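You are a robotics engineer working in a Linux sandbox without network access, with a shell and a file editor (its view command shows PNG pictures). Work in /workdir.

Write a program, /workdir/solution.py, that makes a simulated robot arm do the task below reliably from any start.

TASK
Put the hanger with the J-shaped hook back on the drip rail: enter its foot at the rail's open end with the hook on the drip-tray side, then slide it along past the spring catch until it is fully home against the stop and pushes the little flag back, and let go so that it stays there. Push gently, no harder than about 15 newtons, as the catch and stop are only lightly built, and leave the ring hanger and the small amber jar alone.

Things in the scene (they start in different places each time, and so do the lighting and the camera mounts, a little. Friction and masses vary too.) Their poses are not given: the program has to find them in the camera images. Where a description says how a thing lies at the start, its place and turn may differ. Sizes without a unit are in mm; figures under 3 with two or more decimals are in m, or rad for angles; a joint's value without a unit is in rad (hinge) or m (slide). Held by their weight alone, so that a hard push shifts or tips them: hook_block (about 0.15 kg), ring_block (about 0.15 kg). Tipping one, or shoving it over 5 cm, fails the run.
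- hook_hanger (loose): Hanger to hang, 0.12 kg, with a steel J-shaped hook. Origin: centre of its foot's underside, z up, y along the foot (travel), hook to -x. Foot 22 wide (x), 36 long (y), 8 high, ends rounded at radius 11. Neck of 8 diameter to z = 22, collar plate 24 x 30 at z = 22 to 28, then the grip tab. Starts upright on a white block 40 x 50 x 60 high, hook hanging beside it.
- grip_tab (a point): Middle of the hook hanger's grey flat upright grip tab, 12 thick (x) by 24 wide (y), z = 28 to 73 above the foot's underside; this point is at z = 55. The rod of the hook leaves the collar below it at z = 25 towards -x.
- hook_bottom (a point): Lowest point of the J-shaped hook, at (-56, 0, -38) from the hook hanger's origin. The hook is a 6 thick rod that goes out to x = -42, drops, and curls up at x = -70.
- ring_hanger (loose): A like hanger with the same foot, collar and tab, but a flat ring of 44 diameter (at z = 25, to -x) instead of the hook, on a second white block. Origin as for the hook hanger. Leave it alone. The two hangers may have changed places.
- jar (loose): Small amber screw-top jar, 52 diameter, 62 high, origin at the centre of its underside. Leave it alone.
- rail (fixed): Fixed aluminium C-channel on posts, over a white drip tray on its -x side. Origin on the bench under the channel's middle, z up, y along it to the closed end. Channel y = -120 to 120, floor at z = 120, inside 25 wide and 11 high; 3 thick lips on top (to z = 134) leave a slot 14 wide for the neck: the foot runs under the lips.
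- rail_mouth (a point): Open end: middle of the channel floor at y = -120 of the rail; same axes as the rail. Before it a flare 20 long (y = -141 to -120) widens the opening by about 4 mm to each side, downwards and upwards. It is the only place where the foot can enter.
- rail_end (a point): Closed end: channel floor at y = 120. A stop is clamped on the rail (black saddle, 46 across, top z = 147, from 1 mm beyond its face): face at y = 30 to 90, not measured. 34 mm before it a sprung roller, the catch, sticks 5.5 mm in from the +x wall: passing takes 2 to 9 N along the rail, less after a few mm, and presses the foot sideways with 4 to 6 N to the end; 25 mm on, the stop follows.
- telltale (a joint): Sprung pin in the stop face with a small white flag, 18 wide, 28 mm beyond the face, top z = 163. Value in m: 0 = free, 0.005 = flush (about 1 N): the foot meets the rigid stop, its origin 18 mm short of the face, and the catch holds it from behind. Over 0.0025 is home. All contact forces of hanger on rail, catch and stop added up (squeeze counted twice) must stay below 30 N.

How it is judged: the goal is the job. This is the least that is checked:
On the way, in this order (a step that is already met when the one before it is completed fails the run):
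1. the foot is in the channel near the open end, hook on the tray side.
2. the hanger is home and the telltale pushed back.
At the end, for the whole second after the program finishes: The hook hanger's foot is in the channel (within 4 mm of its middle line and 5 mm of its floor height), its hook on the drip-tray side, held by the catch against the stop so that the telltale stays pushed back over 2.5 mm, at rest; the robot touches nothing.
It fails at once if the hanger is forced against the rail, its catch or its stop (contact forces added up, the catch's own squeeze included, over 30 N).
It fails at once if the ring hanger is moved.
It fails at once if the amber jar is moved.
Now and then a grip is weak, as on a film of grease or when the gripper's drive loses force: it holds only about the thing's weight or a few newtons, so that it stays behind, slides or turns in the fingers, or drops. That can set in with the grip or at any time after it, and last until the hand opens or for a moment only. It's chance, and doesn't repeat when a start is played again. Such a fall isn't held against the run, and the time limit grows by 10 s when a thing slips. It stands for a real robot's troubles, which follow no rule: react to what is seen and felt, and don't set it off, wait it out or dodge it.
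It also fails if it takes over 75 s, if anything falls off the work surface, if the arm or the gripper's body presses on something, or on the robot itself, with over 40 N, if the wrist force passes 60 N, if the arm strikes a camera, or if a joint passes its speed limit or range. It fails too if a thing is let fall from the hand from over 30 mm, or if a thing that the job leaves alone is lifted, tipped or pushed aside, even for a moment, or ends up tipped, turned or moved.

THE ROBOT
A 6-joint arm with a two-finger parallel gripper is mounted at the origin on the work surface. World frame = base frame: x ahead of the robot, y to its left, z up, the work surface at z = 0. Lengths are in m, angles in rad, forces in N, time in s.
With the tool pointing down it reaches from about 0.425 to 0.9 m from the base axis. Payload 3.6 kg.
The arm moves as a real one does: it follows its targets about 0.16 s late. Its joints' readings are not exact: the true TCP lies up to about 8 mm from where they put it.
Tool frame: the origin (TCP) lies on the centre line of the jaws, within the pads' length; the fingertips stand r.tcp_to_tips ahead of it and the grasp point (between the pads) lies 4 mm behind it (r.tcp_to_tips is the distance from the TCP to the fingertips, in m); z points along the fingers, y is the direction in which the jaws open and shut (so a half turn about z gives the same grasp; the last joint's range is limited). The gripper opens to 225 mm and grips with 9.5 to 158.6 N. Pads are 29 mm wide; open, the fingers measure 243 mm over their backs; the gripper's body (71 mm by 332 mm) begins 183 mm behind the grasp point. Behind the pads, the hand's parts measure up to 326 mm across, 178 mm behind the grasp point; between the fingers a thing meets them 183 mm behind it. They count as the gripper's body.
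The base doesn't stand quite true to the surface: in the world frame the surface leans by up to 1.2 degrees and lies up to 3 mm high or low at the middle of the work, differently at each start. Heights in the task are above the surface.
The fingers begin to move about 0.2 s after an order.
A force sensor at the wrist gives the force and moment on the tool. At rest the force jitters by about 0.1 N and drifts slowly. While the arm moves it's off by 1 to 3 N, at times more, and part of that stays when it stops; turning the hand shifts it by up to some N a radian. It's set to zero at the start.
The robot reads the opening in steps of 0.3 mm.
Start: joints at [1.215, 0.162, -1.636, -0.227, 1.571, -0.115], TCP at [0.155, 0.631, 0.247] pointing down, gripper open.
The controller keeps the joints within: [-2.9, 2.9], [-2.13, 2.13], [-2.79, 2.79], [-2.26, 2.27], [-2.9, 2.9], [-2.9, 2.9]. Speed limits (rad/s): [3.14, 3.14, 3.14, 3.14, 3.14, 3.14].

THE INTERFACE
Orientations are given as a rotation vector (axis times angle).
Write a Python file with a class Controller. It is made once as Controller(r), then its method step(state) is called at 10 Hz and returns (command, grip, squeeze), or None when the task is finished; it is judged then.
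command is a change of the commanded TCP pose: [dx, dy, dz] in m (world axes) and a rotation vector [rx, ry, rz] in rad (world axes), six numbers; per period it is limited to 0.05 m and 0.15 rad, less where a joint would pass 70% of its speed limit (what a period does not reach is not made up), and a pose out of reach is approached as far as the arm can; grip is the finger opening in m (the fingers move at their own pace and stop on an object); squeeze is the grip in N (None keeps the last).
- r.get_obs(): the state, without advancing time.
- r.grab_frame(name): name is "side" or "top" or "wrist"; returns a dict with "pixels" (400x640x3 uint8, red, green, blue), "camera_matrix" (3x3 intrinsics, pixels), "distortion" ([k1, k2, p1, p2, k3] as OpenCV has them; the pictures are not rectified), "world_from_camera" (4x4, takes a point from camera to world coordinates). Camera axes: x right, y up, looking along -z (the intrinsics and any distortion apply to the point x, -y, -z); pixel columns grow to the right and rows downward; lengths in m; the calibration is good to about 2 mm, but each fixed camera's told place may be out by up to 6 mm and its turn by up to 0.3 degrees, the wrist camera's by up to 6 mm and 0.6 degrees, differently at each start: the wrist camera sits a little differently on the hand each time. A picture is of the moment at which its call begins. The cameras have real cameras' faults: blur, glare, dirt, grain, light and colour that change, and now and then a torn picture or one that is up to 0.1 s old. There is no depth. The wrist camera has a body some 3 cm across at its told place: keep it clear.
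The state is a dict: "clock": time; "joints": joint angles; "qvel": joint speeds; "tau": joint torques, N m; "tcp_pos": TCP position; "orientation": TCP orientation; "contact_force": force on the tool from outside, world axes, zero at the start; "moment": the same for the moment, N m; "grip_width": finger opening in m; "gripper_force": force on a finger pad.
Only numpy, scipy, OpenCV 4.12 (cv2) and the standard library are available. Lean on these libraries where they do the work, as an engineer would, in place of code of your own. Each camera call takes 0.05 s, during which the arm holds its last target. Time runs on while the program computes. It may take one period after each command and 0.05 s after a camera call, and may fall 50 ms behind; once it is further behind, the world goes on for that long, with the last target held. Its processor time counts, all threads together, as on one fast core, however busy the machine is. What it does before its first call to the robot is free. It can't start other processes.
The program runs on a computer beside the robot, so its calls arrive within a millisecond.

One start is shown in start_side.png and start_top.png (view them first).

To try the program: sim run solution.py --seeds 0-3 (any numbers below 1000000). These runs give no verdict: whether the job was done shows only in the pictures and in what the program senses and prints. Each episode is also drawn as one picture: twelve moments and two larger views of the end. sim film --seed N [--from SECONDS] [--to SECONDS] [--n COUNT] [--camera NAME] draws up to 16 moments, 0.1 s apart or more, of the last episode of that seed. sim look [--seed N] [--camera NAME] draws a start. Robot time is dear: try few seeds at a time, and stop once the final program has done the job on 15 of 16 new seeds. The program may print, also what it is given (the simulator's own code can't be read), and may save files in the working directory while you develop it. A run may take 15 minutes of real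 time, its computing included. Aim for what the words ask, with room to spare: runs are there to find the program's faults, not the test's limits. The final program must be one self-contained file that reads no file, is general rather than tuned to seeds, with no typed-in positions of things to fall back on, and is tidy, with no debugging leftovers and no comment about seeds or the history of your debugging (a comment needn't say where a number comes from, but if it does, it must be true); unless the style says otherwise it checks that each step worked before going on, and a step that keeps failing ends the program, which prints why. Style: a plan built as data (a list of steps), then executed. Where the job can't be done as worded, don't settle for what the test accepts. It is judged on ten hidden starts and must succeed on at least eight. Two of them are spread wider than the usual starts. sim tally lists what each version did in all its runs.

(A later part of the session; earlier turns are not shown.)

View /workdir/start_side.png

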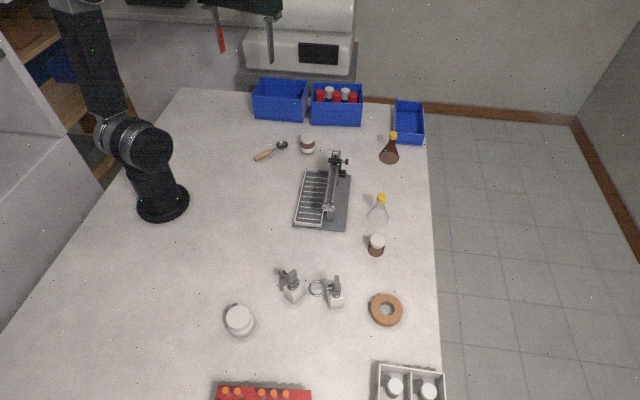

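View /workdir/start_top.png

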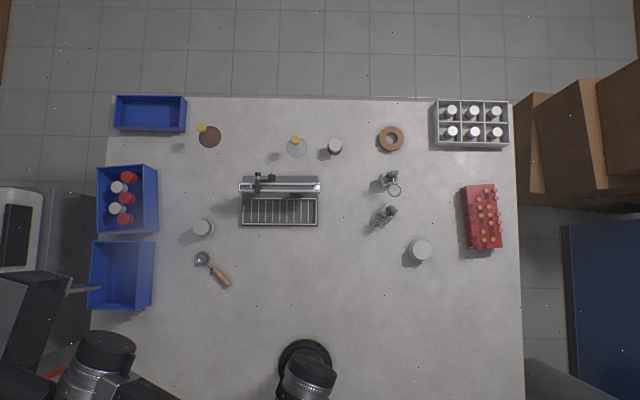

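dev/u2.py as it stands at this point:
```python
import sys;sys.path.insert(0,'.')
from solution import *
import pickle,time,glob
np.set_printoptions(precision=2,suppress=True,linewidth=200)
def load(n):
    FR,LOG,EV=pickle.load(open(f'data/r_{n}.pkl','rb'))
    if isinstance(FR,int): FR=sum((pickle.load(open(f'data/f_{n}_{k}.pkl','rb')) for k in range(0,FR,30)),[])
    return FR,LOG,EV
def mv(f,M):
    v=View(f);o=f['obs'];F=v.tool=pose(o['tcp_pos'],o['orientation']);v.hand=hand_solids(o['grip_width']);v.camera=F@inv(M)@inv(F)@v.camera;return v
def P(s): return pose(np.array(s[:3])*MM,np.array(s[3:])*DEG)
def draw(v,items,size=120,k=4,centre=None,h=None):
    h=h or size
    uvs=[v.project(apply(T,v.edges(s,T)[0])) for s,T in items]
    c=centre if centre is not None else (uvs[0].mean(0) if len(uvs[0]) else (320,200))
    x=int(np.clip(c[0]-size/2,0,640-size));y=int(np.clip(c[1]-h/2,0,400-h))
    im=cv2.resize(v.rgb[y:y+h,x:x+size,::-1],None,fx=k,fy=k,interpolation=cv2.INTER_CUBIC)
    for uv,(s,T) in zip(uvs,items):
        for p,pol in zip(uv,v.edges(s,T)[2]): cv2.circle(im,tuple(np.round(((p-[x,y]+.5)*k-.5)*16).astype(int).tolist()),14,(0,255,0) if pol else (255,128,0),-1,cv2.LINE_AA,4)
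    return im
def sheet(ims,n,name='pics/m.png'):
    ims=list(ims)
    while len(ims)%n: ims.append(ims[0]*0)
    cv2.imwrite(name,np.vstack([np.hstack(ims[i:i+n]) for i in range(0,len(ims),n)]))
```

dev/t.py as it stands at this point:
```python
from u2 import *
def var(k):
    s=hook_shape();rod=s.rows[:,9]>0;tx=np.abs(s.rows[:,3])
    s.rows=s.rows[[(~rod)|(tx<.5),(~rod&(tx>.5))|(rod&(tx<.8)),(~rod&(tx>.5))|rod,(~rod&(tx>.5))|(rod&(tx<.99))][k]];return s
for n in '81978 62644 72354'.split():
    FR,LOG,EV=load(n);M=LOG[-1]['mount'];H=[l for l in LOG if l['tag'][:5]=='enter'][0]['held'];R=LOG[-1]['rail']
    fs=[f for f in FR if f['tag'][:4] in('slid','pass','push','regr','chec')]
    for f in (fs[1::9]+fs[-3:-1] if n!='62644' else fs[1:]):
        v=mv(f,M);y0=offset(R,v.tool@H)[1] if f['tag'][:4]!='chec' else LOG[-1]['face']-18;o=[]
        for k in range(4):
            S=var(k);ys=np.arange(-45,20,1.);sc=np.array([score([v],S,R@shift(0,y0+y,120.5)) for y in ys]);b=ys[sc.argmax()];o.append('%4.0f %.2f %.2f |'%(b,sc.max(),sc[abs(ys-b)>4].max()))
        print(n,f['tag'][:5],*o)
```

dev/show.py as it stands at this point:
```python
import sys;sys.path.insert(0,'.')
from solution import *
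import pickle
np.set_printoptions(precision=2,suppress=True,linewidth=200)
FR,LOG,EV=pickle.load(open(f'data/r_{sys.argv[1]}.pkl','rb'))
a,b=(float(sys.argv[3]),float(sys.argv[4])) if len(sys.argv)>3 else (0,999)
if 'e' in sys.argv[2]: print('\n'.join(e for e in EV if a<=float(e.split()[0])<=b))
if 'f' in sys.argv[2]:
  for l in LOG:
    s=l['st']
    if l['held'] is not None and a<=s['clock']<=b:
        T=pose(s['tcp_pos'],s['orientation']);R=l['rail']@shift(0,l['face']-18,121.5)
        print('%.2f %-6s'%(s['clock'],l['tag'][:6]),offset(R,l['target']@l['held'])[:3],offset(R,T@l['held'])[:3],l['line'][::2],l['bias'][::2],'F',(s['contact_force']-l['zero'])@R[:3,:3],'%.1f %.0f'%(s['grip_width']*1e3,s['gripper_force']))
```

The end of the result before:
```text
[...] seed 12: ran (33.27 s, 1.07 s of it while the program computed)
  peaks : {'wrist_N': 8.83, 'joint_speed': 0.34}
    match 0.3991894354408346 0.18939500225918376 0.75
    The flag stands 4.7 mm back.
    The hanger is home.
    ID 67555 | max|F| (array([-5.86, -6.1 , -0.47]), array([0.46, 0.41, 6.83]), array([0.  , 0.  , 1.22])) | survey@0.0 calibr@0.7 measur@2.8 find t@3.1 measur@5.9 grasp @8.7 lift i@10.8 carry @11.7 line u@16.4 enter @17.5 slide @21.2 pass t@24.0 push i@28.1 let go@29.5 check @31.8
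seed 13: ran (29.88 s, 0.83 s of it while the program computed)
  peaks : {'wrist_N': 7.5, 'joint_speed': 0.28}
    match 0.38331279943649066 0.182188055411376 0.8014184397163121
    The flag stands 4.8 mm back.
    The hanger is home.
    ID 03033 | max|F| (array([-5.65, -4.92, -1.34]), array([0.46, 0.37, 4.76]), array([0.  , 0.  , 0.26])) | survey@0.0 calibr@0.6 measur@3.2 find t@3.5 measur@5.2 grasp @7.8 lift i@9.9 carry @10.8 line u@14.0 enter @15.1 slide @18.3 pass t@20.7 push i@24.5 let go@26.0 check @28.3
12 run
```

```bash
cd /workdir; cat > dev/t.py <<'E'
from u2 import *
ims=[]
for n,ts in ((43403,(26,28.9,29.3,30.1,32.3,33.1)),(89699,(22.5,23.6,24.4,28,30.2,31))):
  FR,LOG,EV=load(n);M=LOG[-1]['mount']
  for t in ts:
    f=min(FR,key=lambda f:abs(f['obs']['clock']-t));l=min(LOG,key=lambda l:abs(l['st']['clock']-t));v=mv(f,M);ims.append(draw(v,[(HOOK_IN_RAIL,v.tool@l['held'])],150,3,(280,190),h=170))
sheet(ims,4)
E
python3 dev/t.py; python3 dev/show.py 43403 f 28 33 | awk 'NR%3==0'; python3 dev/show.py 89699 f 22.5 34 | awk 'NR%3==0'
```

View /workdir/pics/m.png

```text
28.36 pass t [  0.09 -21.5    0.26] [ -0.14 -24.09  -0.23] [0. 0.] [0.02 0.16] F [-5.86 -2.07 -0.05] 11.7 50
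28.81 pass t [  0.06 -17.     0.23] [ -0.16 -19.5   -0.2 ] [0. 0.] [0.02 0.17] F [-5.78 -1.75 -0.2 ] 11.7 50
29.26 pass t [  0.07 -12.5    0.25] [ -0.14 -14.97  -0.2 ] [0. 0.] [0.02 0.17] F [-5.66 -1.69 -0.07] 11.7 50
29.66 regras [  0.07 -11.     0.26] [ -0.15 -11.79  -0.2 ] [0. 0.] [0.02 0.17] F [-5.57 -1.5  -0.14] 11.7 50
29.96 regras [  0.07 -11.     0.26] [  0.83 -11.57   0.69] [0. 0.] [0.02 0.17] F [ 0.04 -0.13  1.26] 42.3 0
30.36 regras [  0.06 -12.32  -0.5 ] [  0.71 -10.77   0.68] [0. 0.] [0.02 0.17] F [ 0.07 -0.42  1.29] 44.0 0
30.66 regras [  0.   -16.11  -2.67] [  3.55 -13.1    0.96] [0. 0.] [0.02 0.17] F [ 0.32 -0.91  1.55] 44.0 0
30.96 regras [  0.   -16.11  -2.67] [  0.75 -15.51  -2.34] [0. 0.] [0.02 0.17] F [ 0.14 -0.02  1.39] 44.0 0
31.26 regras [  0.   -16.11  -2.67] [  0.19 -15.86  -2.91] [0. 0.] [0.02 0.17] F [0.15 0.04 1.  ] 44.0 0
31.56 regras [  0.   -16.11  -2.67] [  0.07 -15.89  -3.03] [0. 0.] [0.02 0.17] F [-0.09  0.16 -0.14] 44.0 0
31.86 regras [  0.   -16.11  -2.67] [ -0.2  -15.88  -3.25] [0. 0.] [0.02 0.17] F [-4.95 -1.25 -2.02] 11.7 49
32.21 pass t [  0.28 -15.77   1.56] [ -0.32 -15.88  -1.2 ] [0.   0.02] [0.13 0.93] F [-5.47 -0.08 -2.53] 11.7 49
32.61 regras [  0.3  -15.66   1.75] [ -1.05 -15.91  -1.11] [ 0. -0.] [0.17 1.27] F [-5.19  0.17 -0.14] 11.7 49
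32.91 regras [  0.3  -15.66   1.75] [ -0.48 -15.84   0.39] [ 0. -0.] [0.17 1.27] F [ 0.1  -0.1   0.25] 42.3 0
22.94 pass t [  0.03 -33.5    0.66] [ -0.05 -35.     0.67] [0.   0.66] [0. 0.] F [-0.1  -0.39  0.07] 11.7 43
23.39 pass t [  0.01 -29.57   0.74] [ -0.04 -30.68   0.72] [0.   0.73] [0. 0.] F [-2.18 -2.28  2.94] 11.7 43
23.84 regras [  0.03 -27.15   0.85] [ -0.1  -27.25   0.78] [0.   0.81] [0. 0.] F [-2.16 -1.87  2.26] 11.7 43
24.14 regras [  0.03 -27.15   0.85] [  0.05 -26.85   0.95] [0.   0.81] [0. 0.] F [ 0.07 -0.49  1.32] 32.9 0
24.44 regras [  0.03 -27.15   0.85] [  0.08 -26.85   0.96] [0.   0.81] [0. 0.] F [-0.07 -0.21  1.15] 44.0 0
24.84 regras [ -0.   -34.16  -0.54] [ -0.24 -27.86  -0.  ] [0.   0.81] [0. 0.] F [-0.33  0.58  1.87] 44.0 0
25.14 regras [ -0.01 -35.46  -0.79] [ -0.36 -34.57  -1.55] [0.   0.81] [0. 0.] F [-0.15 -0.5   1.4 ] 44.0 0
25.44 regras [ -0.01 -35.46  -0.79] [ -0.12 -35.19  -0.86] [0.   0.81] [0. 0.] F [0.05 0.1  1.3 ] 44.0 0
25.74 regras [ -0.01 -35.46  -0.79] [ -0.08 -35.24  -0.78] [0.   0.81] [0. 0.] F [-0.   -0.04  1.56] 44.0 0
26.04 regras [ -0.01 -35.46  -0.79] [ -0.09 -35.23  -0.79] [0.   0.81] [0. 0.] F [-0.07  0.18 -0.21] 35.8 0
26.34 regras [ -0.01 -35.46  -0.79] [ -0.08 -35.23  -0.78] [0.   0.81] [0. 0.] F [0.13 0.13 0.01] 11.7 50
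26.74 pass t [  0.14 -34.9    1.22] [ -1.33 -35.95  -0.43] [0.   0.79] [0. 0.] F [ 1.4  -0.14 -1.67] 11.7 50
27.19 pass t [ -0.07 -32.63   0.47] [  0.2  -35.18   1.53] [0.01 0.77] [0. 0.] F [-1.68 -1.48 -9.28] 11.7 50
27.64 pass t [  0.2  -31.89  -0.84] [ -0.61 -33.51   0.68] [0.01 0.37] [ 0.05 -0.84] F [-3.91 -3.14 -0.17] 11.7 50
28.09 pass t [  1.03 -30.62   0.46] [  0.09 -31.22  -0.01] [0.01 0.36] [ 0.7  -0.35] F [-5.07 -3.06 -2.63] 11.7 50
28.54 pass t [  0.22 -27.29  -0.31] [ -0.21 -28.94   0.2 ] [0.01 0.32] [ 0.41 -0.45] F [-5.11 -2.74 -0.55] 11.7 50
28.99 pass t [  0.55 -23.13  -0.  ] [  0.35 -24.56   0.61] [0.01 0.32] [ 0.53 -0.37] F [-5.56 -2.14 -1.56] 11.7 50
29.44 pass t [  0.51 -18.63  -0.14] [ -0.03 -19.98   0.35] [0.01 0.32] [ 0.48 -0.43] F [-5.56 -1.47 -1.46] 11.7 50
29.89 pass t [  0.32 -14.13  -0.24] [  0.32 -15.31   0.6 ] [0.01 0.32] [ 0.44 -0.45] F [-5.67 -1.65 -1.86] 11.7 50
30.34 pass t [ 0.26 -9.63 -0.3 ] [  0.35 -10.72   0.61] [0.01 0.32] [ 0.36 -0.52] F [-5.55 -1.76 -1.69] 11.7 50
30.69 regras [ 0.26 -9.63 -0.3 ] [ 0.98 -8.66  1.21] [0.01 0.32] [ 0.36 -0.52] F [ 0.23 -0.21  0.33] 20.0 0
30.99 regras [ 0.26 -9.63 -0.3 ] [ 1.01 -8.66  0.72] [0.01 0.32] [ 0.36 -0.52] F [ 0.01 -0.12 -0.43] 43.8 0
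31.39 regras [ 0.26 -9.63 -0.3 ] [ 0.7  -8.33  0.5 ] [0.01 0.32] [ 0.36 -0.52] F [ 0.12 -0.06 -0.24] 44.0 0
31.79 regras [ 0.19 -8.79 -0.61] [ 0.73 -8.4   0.49] [0.01 0.32] [ 0.36 -0.52] F [ 0.28 -0.19 -0.17] 44.0 0
32.09 regras [ 0.01 -6.39 -1.51] [-0.65 -6.8  -1.66] [0.01 0.32] [ 0.36 -0.52] F [ 0.1   0.3  -0.07] 44.0 0
32.39 regras [ 0.01 -6.39 -1.51] [-0.84 -6.45 -1.91] [0.01 0.32] [ 0.36 -0.52] F [ 0.25 -0.   -0.2 ] 44.0 0
32.69 regras [ 0.01 -6.39 -1.51] [-0.28 -6.15 -1.55] [0.01 0.32] [ 0.36 -0.52] F [-0.12 -0.06 -0.2 ] 44.0 0
32.99 regras [ 0.01 -6.39 -1.51] [ 0.1  -6.28 -1.4 ] [0.01 0.32] [ 0.36 -0.52] F [0.12 0.28 0.22] 44.0 0
33.29 regras [ 0.01 -6.39 -1.51] [ 0.06 -6.18 -1.4 ] [0.01 0.32] [ 0.36 -0.52] F [-4.42 -0.15  0.7 ] 11.7 49
33.64 pass t [ 0.01 -6.02  2.17] [ 0.99 -5.6  -0.27] [0.01 0.32] [0.   1.13] F [-5.53  0.95 -2.27] 11.7 50
```

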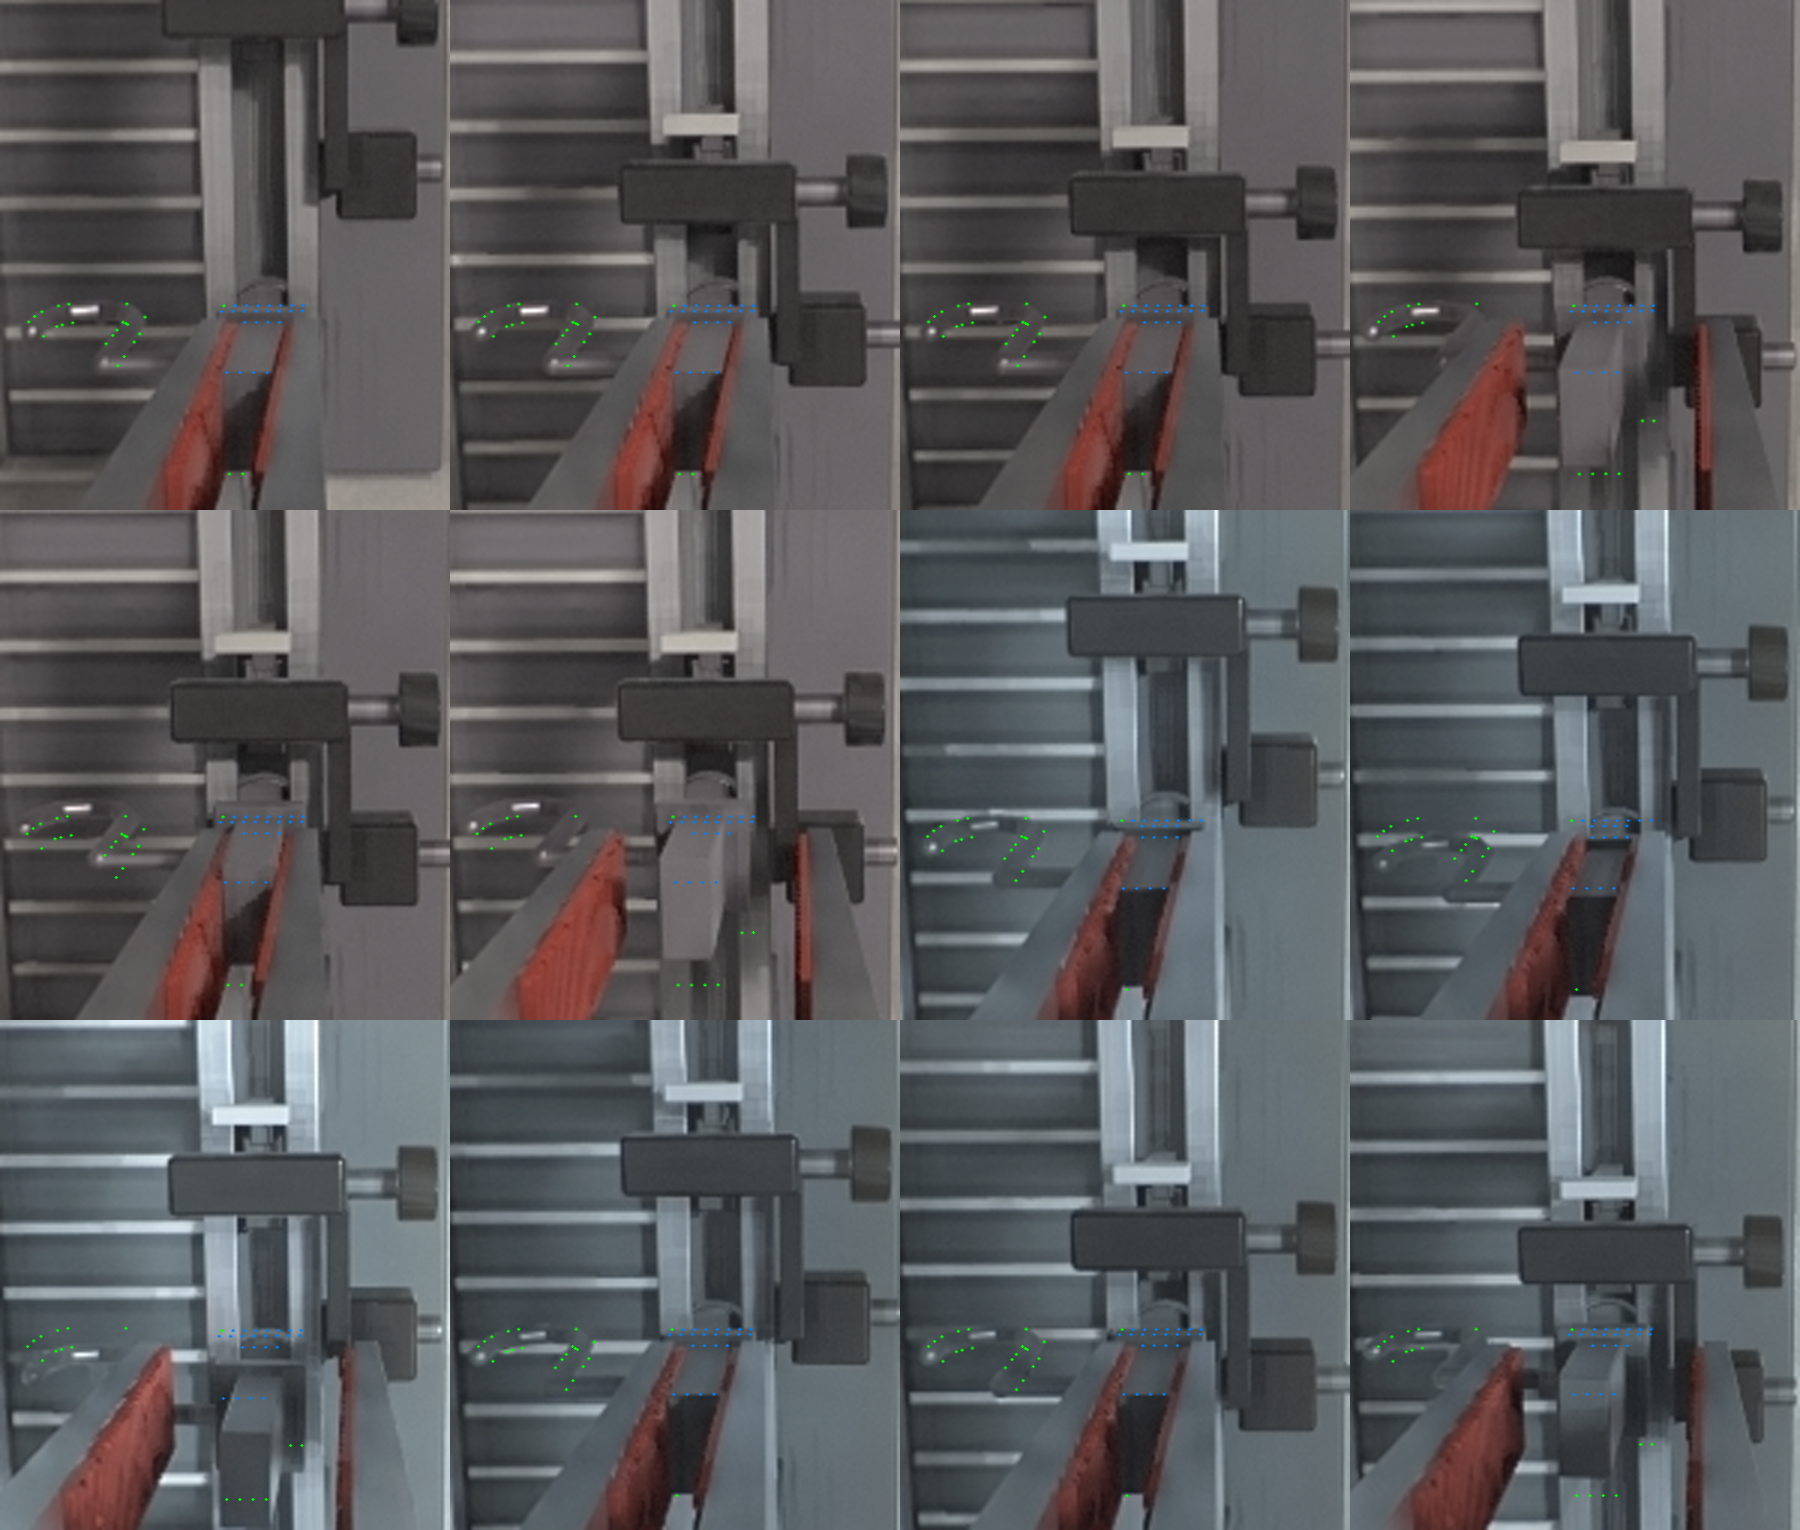

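```bash
cd /workdir; cat > dev/t.py <<'E'
from u2 import *
def work(n):
    FR,LOG,EV=load(n);M=LOG[-1]['mount'];o=[]
    for f in [f for f in FR if f['tag'][:4] in('slid','pass','push')]:
        l=min(LOG,key=lambda l:abs(l['st']['clock']-f['obs']['clock']));v=mv(f,M);was=v.tool@l['held']
        a=search([v],HOOK_IN_RAIL,[was],grid(1.5,.5,[was[:3,1]]))[0][0]
        b,T=search([v],HOOK_IN_RAIL,[was@shift(y=-12)@turn(X,k) for k in (0,-3,-6)],grid(9,1,[was[:3,1]]))[0]
        o.append((f['obs']['clock'],a,b,*offset(was,T)[[1,3]]))
    o=np.array(o);d=o[:,2]-o[:,1];m=np.minimum(np.minimum(d[2:],d[1:-1]),d[:-2])
    print(n,'nom min/med %.2f %.2f alt max %.2f worst3 %.2f'%(o[:,1].min(),np.median(o[:,1]),o[:,2].max(),m.max()))
    if m.max()>0: print(o[d>-.02])
    print('\n'.join(e[:125] for e in [e for e in EV if 'measure the hanger' in e or 'grasp' in e or 'lift' in e or 'line up' in e or "measure the rail       ['R" in e]) if n in('67555','03519','89699') else '',end='\n' if n in('67555','03519','89699') else '')
for n in '62644 43403 72354 43216 90284 89699 03519 99152 03690 57880 67555 03033'.split(): work(n)
E
OMP_NUM_THREADS=1 python3 dev/t.py;  python3 dev/show.py 67555 f 17 28 | awk 'NR%4==0';python3 dev/show.py 89699 f 15 22.5 | awk 'NR%4==0'
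```

```text
62644 nom min/med 0.16 0.22 alt max 0.14 worst3 -0.08
43403 nom min/med 0.07 0.18 alt max 0.18 worst3 0.04
[[ 25.21   0.17   0.15 -21.    -6.  ]
 [ 26.86   0.15   0.15 -21.    -6.  ]
 [ 27.61   0.17   0.16  -4.    -6.  ]
 [ 27.76   0.19   0.18  -4.    -6.  ]
 [ 28.06   0.17   0.17  -8.    -6.  ]
 [ 28.51   0.16   0.14 -21.    -6.  ]
 [ 28.81   0.16   0.15 -21.    -6.  ]
 [ 28.96   0.13   0.12 -21.    -6.  ]
 [ 29.11   0.12   0.14  -7.    -3.  ]
 [ 29.26   0.13   0.14 -21.    -6.  ]
 [ 29.41   0.1    0.13  -8.    -6.  ]
 [ 32.06   0.09   0.13 -21.    -6.  ]
 [ 32.21   0.07   0.13 -21.    -6.  ]
 [ 32.36   0.08   0.13 -21.    -6.  ]]
72354 nom min/med 0.22 0.30 alt max 0.22 worst3 -0.07
43216 nom min/med 0.21 0.27 alt max 0.16 worst3 -0.12
90284 nom min/med 0.19 0.24 alt max 0.16 worst3 -0.08
89699 nom min/med 0.05 0.15 alt max 0.24 worst3 0.07
[[ 20.54   0.16   0.15  -4.    -6.  ]
 [ 23.39   0.08   0.15  -4.    -3.  ]
 [ 23.54   0.08   0.23  -5.    -3.  ]
 [ 23.69   0.06   0.24  -7.    -3.  ]
 [ 27.94   0.13   0.12  -4.    -6.  ]
 [ 28.09   0.12   0.12  -4.    -6.  ]
 [ 29.29   0.13   0.11  -5.    -6.  ]
 [ 29.44   0.14   0.13  -4.    -6.  ]
 [ 29.59   0.13   0.13  -5.    -6.  ]
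 [ 30.04   0.1    0.11 -10.    -6.  ]
 [ 30.19   0.05   0.09 -18.    -6.  ]
 [ 30.34   0.1    0.1   -4.    -3.  ]
 [ 33.49   0.07   0.1   -8.    -3.  ]
 [ 33.64   0.07   0.11  -8.    -3.  ]
 [ 33.79   0.06   0.11 -16.    -6.  ]]
3.1 measure the rail       ['RAIL'] [530.63 248.98   0.9    0.6    0.16  -9.04] d=[ 0.05 -0.85  0.9   0.58  0.2  -0.04] 0.96
8.2 measure the hanger     ['HOOK'] [ 470.37 -239.96   53.66    0.69   -0.45   19.18] d=[-0.01 -0.41 -2.14 -0.01 -0.46  0.13]
10.3 grasp the tab          ['HOOK'] [ -0.    -0.45 -42.52   0.51  -0.    -0.  ] d=[-0.   -0.22 -0.51  0.51 -0.   -0.  ] 0.38
10.3 grasp the tab          ['HOOK'] [ -0.    -0.94 -43.17   0.21  -0.    -0.  ] d=[-0.    0.29 -1.16  0.21 -0.   -0.  ] 0.41
10.3 grasp the tab          ['HOOK'] [ -0.   -11.22 -47.3  -12.24  -0.    -0.  ] d=[-0.    0.27  0.69 -0.24 -0.   -0.  ] 0.44
11.2 lift it off the block  ['HOOK'] [ -0.    -0.43 -42.55   0.6   -0.    -0.  ] d=[-0.    0.02 -0.04  0.09  0.   -0.  ] 0.56
11.2 lift it off the block  ['HOOK'] [ -0.    -0.43 -42.59   0.6   -0.    -0.  ] d=[-0.    0.02 -0.07  0.09  0.   -0.  ] 0.56
11.2 lift it off the block  ['HOOK'] [ -0.01  -1.5  -46.63   0.68  -0.    -0.  ] d=[-0.01  0.92  2.9   0.18 -0.   -0.  ] 0.52
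15.1 line up with the mouth ['RAIL'] [531.42 249.12   0.57   0.77   0.11  -9.03] d=[ 0.77  0.26 -0.33  0.18 -0.04  0.01] 0.96
15.1 line up with the mouth ['HOOK'] [ -0.01  -0.08 -41.29   0.64   0.    -0.01] d=[-0.01  0.38  1.22  0.13  0.01 -0.  ] 0.78
03519 nom min/med 0.19 0.27 alt max 0.18 worst3 -0.08
3.3 measure the rail       ['RAIL'] [556.85 217.15  -3.77   0.21   0.62  10.32] d=[-0.85  0.13  4.23  0.27  0.6  -0.18] 0.96
8.5 measure the hanger     ['HOOK'] [ 420.34 -280.04   58.52    0.13    0.57  -34.73] d=[-0.16  0.37  0.59  0.19 -0.04  1.29]
10.7 grasp the tab          ['HOOK'] [  0.    -0.94 -42.42   0.01   0.01  -0.  ] d=[ 0.   -0.78 -0.38  0.01  0.01 -0.  ] 0.76
11.5 lift it off the block  ['HOOK'] [  0.    -1.01 -42.36   0.17   0.02  -0.01] d=[-0.   -0.06  0.06  0.16  0.01 -0.  ] 0.77
15.6 line up with the mouth ['RAIL'] [557.53 216.84  -4.38   0.16   0.64  10.38] d=[ 0.62 -0.43 -0.59 -0.05  0.02  0.06] 0.97
15.7 line up with the mouth ['HOOK'] [ -0.    -0.85 -41.81   0.14   0.01  -0.01] d=[-0.01  0.09  0.61  0.13 -0.   -0.  ] 0.82
99152 nom min/med 0.14 0.22 alt max 0.21 worst3 -0.11
03690 nom min/med 0.23 0.27 alt max 0.14 worst3 -0.15
57880 nom min/med 0.24 0.30 alt max 0.23 worst3 -0.07
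67555 nom min/med 0.10 0.19 alt max 0.20 worst3 -0.02
3.1 measure the rail       ['RAIL'] [444.11 267.71  -7.44  -0.77  -0.1  -10.67] d=[-0.22 -0.1   0.56 -0.75 -0.17  0.33] 0.97
8.7 measure the hanger     ['HOOK'] [ 536.83 -417.03   61.98   -0.48   -0.58   27.57] d=[ 0.92 -0.4  -1.37  0.1  -0.78  0.37]
10.8 grasp the tab          ['HOOK'] [ -0.    -0.57 -41.91   0.12   0.01  -0.01] d=[-0.   -0.4   0.18  0.12  0.01 -0.01] 0.80
11.7 lift it off the block  ['HOOK'] [ -0.    -0.57 -41.7    0.19   0.02  -0.01] d=[ 0.   -0.    0.21  0.07  0.01 -0.01] 0.78
16.5 line up with the mouth ['RAIL'] [445.42 267.78  -7.58  -0.58  -0.13 -10.69] d=[ 1.27  0.32 -0.15  0.19 -0.02 -0.02] 1.00
16.5 line up with the mouth ['HOOK'] [ -0.    -0.51 -41.44   0.2    0.01  -0.01] d=[-0.    0.05  0.46  0.07  0.   -0.  ] 0.78
03033 nom min/med 0.10 0.17 alt max 0.12 worst3 -0.04
17.38 line u [   0.   -195.72   -0.  ] [   0.51 -196.97    0.08] [0. 0.] [0. 0.] F [-0.34  0.2  -1.01] 11.7 50
17.88 enter  [   0.41 -185.22    0.42] [  -2.73 -190.18   -2.57] [0. 0.] [0. 0.] F [-0.11 -0.39  0.15] 11.7 50
18.48 enter  [  -0.17 -177.16   -0.19] [   0.   -181.03    0.06] [0. 0.] [0. 0.] F [ 0.16 -0.16  0.36] 11.7 50
19.07 enter  [  -0.03 -163.16   -0.05] [   0.35 -166.76    0.44] [0. 0.] [0. 0.] F [-0.16 -1.28  3.85] 11.7 50
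19.68 enter  [  -0.16 -158.82    0.55] [   0.02 -160.17    0.48] [0.   0.56] [-0.12 -0.05] F [-0.1  -0.42  0.86] 11.7 50
20.27 enter  [   0.3  -147.84    0.83] [  -0.32 -148.94    0.51] [0.   0.73] [0.09 0.  ] F [ 0.3  -0.34  3.78] 11.7 50
20.88 enter  [   0.08 -135.39    0.85] [  -0.04 -139.18    0.87] [0.   0.82] [0.03 0.01] F [-0.05 -0.25  0.37] 11.7 50
21.48 slide  [   0.04 -121.72    0.82] [  -0.03 -127.14    0.87] [0.   0.82] [0. 0.] F [ 0.32 -0.46  0.25] 11.7 50
22.07 slide  [   0.02 -101.72    0.81] [  -0.03 -107.24    0.86] [0.   0.82] [0. 0.] F [ 0.24 -0.51 -0.01] 11.7 50
22.68 slide  [  0.01 -81.72   0.81] [ -0.01 -87.3    0.85] [0.   0.82] [0. 0.] F [ 0.05 -0.2  -0.06] 11.7 50
23.27 slide  [  0.02 -61.72   0.8 ] [ -0.04 -67.17   0.87] [0.   0.82] [0. 0.] F [-0.01 -0.58  0.47] 11.7 50
23.88 slide  [  0.02 -41.72   0.81] [ -0.04 -47.22   0.86] [0.   0.82] [0. 0.] F [-0.1  -0.38  0.25] 11.7 50
24.48 pass t [  0.01 -33.5    0.81] [ -0.02 -35.04   0.87] [0.   0.82] [0. 0.] F [-0.02 -0.3   0.48] 11.7 50
25.07 pass t [  0.05 -30.36   1.44] [ -0.12 -31.67   0.98] [0.   1.22] [0.   0.09] F [-4.64 -4.56 -0.15] 11.7 50
25.68 pass t [  0.28 -24.41   1.42] [ -0.58 -25.54   0.99] [0.   1.22] [0.09 0.11] F [-5.34 -1.9   0.31] 11.7 50
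26.27 pass t [  0.59 -18.72   1.43] [ -0.38 -19.75   0.97] [0.   1.22] [0.45 0.13] F [-5.2  -1.65  0.07] 11.7 50
26.88 pass t [  0.72 -12.72   1.5 ] [ -0.25 -13.81   1.01] [0.   1.22] [0.62 0.19] F [-5.24 -1.64  0.09] 11.7 50
27.48 pass t [ 0.8  -6.72  1.54] [-0.22 -7.83  1.03] [0.   1.22] [0.7  0.22] F [-5.25 -0.85 -0.04] 11.7 50
15.49 line u [  -0.25 -193.17    4.25] [  -0.44 -194.09    8.96] [0. 0.] [0. 0.] F [ 0.05  0.19 -0.53] 11.7 43
15.89 line u [  -0.  -192.3    0. ] [  -0.08 -192.58    0.12] [0. 0.] [0. 0.] F [-0.2   0.1  -1.24] 11.7 43
16.34 enter  [   0.01 -185.3    -0.02] [  -1.3  -189.75   -1.2 ] [0. 0.] [0. 0.] F [ 0.11 -0.84 -0.08] 11.7 43
16.94 enter  [  -0.26 -176.6    -0.13] [   1.04 -179.81    0.8 ] [0. 0.] [0. 0.] F [ 0.19 -0.84  0.43] 11.7 43
17.54 enter  [   0.21 -164.82    0.13] [   0.34 -168.2     0.3 ] [0. 0.] [0. 0.] F [ 0.35 -0.69  0.14] 11.7 43
18.14 enter  [  -0.05 -153.66    0.15] [   0.1  -155.78    0.21] [0.   0.16] [0. 0.] F [-0.12 -0.68  3.36] 11.7 43
18.74 enter  [  -0.01 -141.14    0.24] [   0.04 -144.7     0.28] [0.   0.25] [0. 0.] F [-0.08 -0.57  0.28] 11.7 43
19.34 enter  [  -0.02 -128.3     0.22] [   0.05 -130.83    0.33] [0.   0.25] [0. 0.] F [ 0.12 -0.06  0.66] 11.7 43
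19.94 slide  [  -0.04 -108.3     0.2 ] [   0.11 -113.62    0.38] [0.   0.25] [0. 0.] F [-0.29 -0.93  1.74] 11.7 43
20.54 slide  [ -0.08 -89.2    0.22] [  0.27 -94.36   0.47] [0.   0.28] [0. 0.] F [-0.39 -0.9   1.69] 11.7 43
21.14 slide  [ -0.07 -70.43   0.25] [  0.12 -74.64   0.52] [0.   0.33] [0. 0.] F [ 0.17 -1.07  3.97] 11.7 43
21.74 slide  [  0.06 -58.49   0.72] [ -0.2  -62.67   0.51] [0.   0.65] [0. 0.] F [ 0.1  -1.26  2.06] 11.7 43
22.34 slide  [  0.05 -38.56   0.69] [ -0.12 -44.08   0.6 ] [0.   0.66] [0. 0.] F [ 0.03 -0.68  0.45] 11.7 43
```

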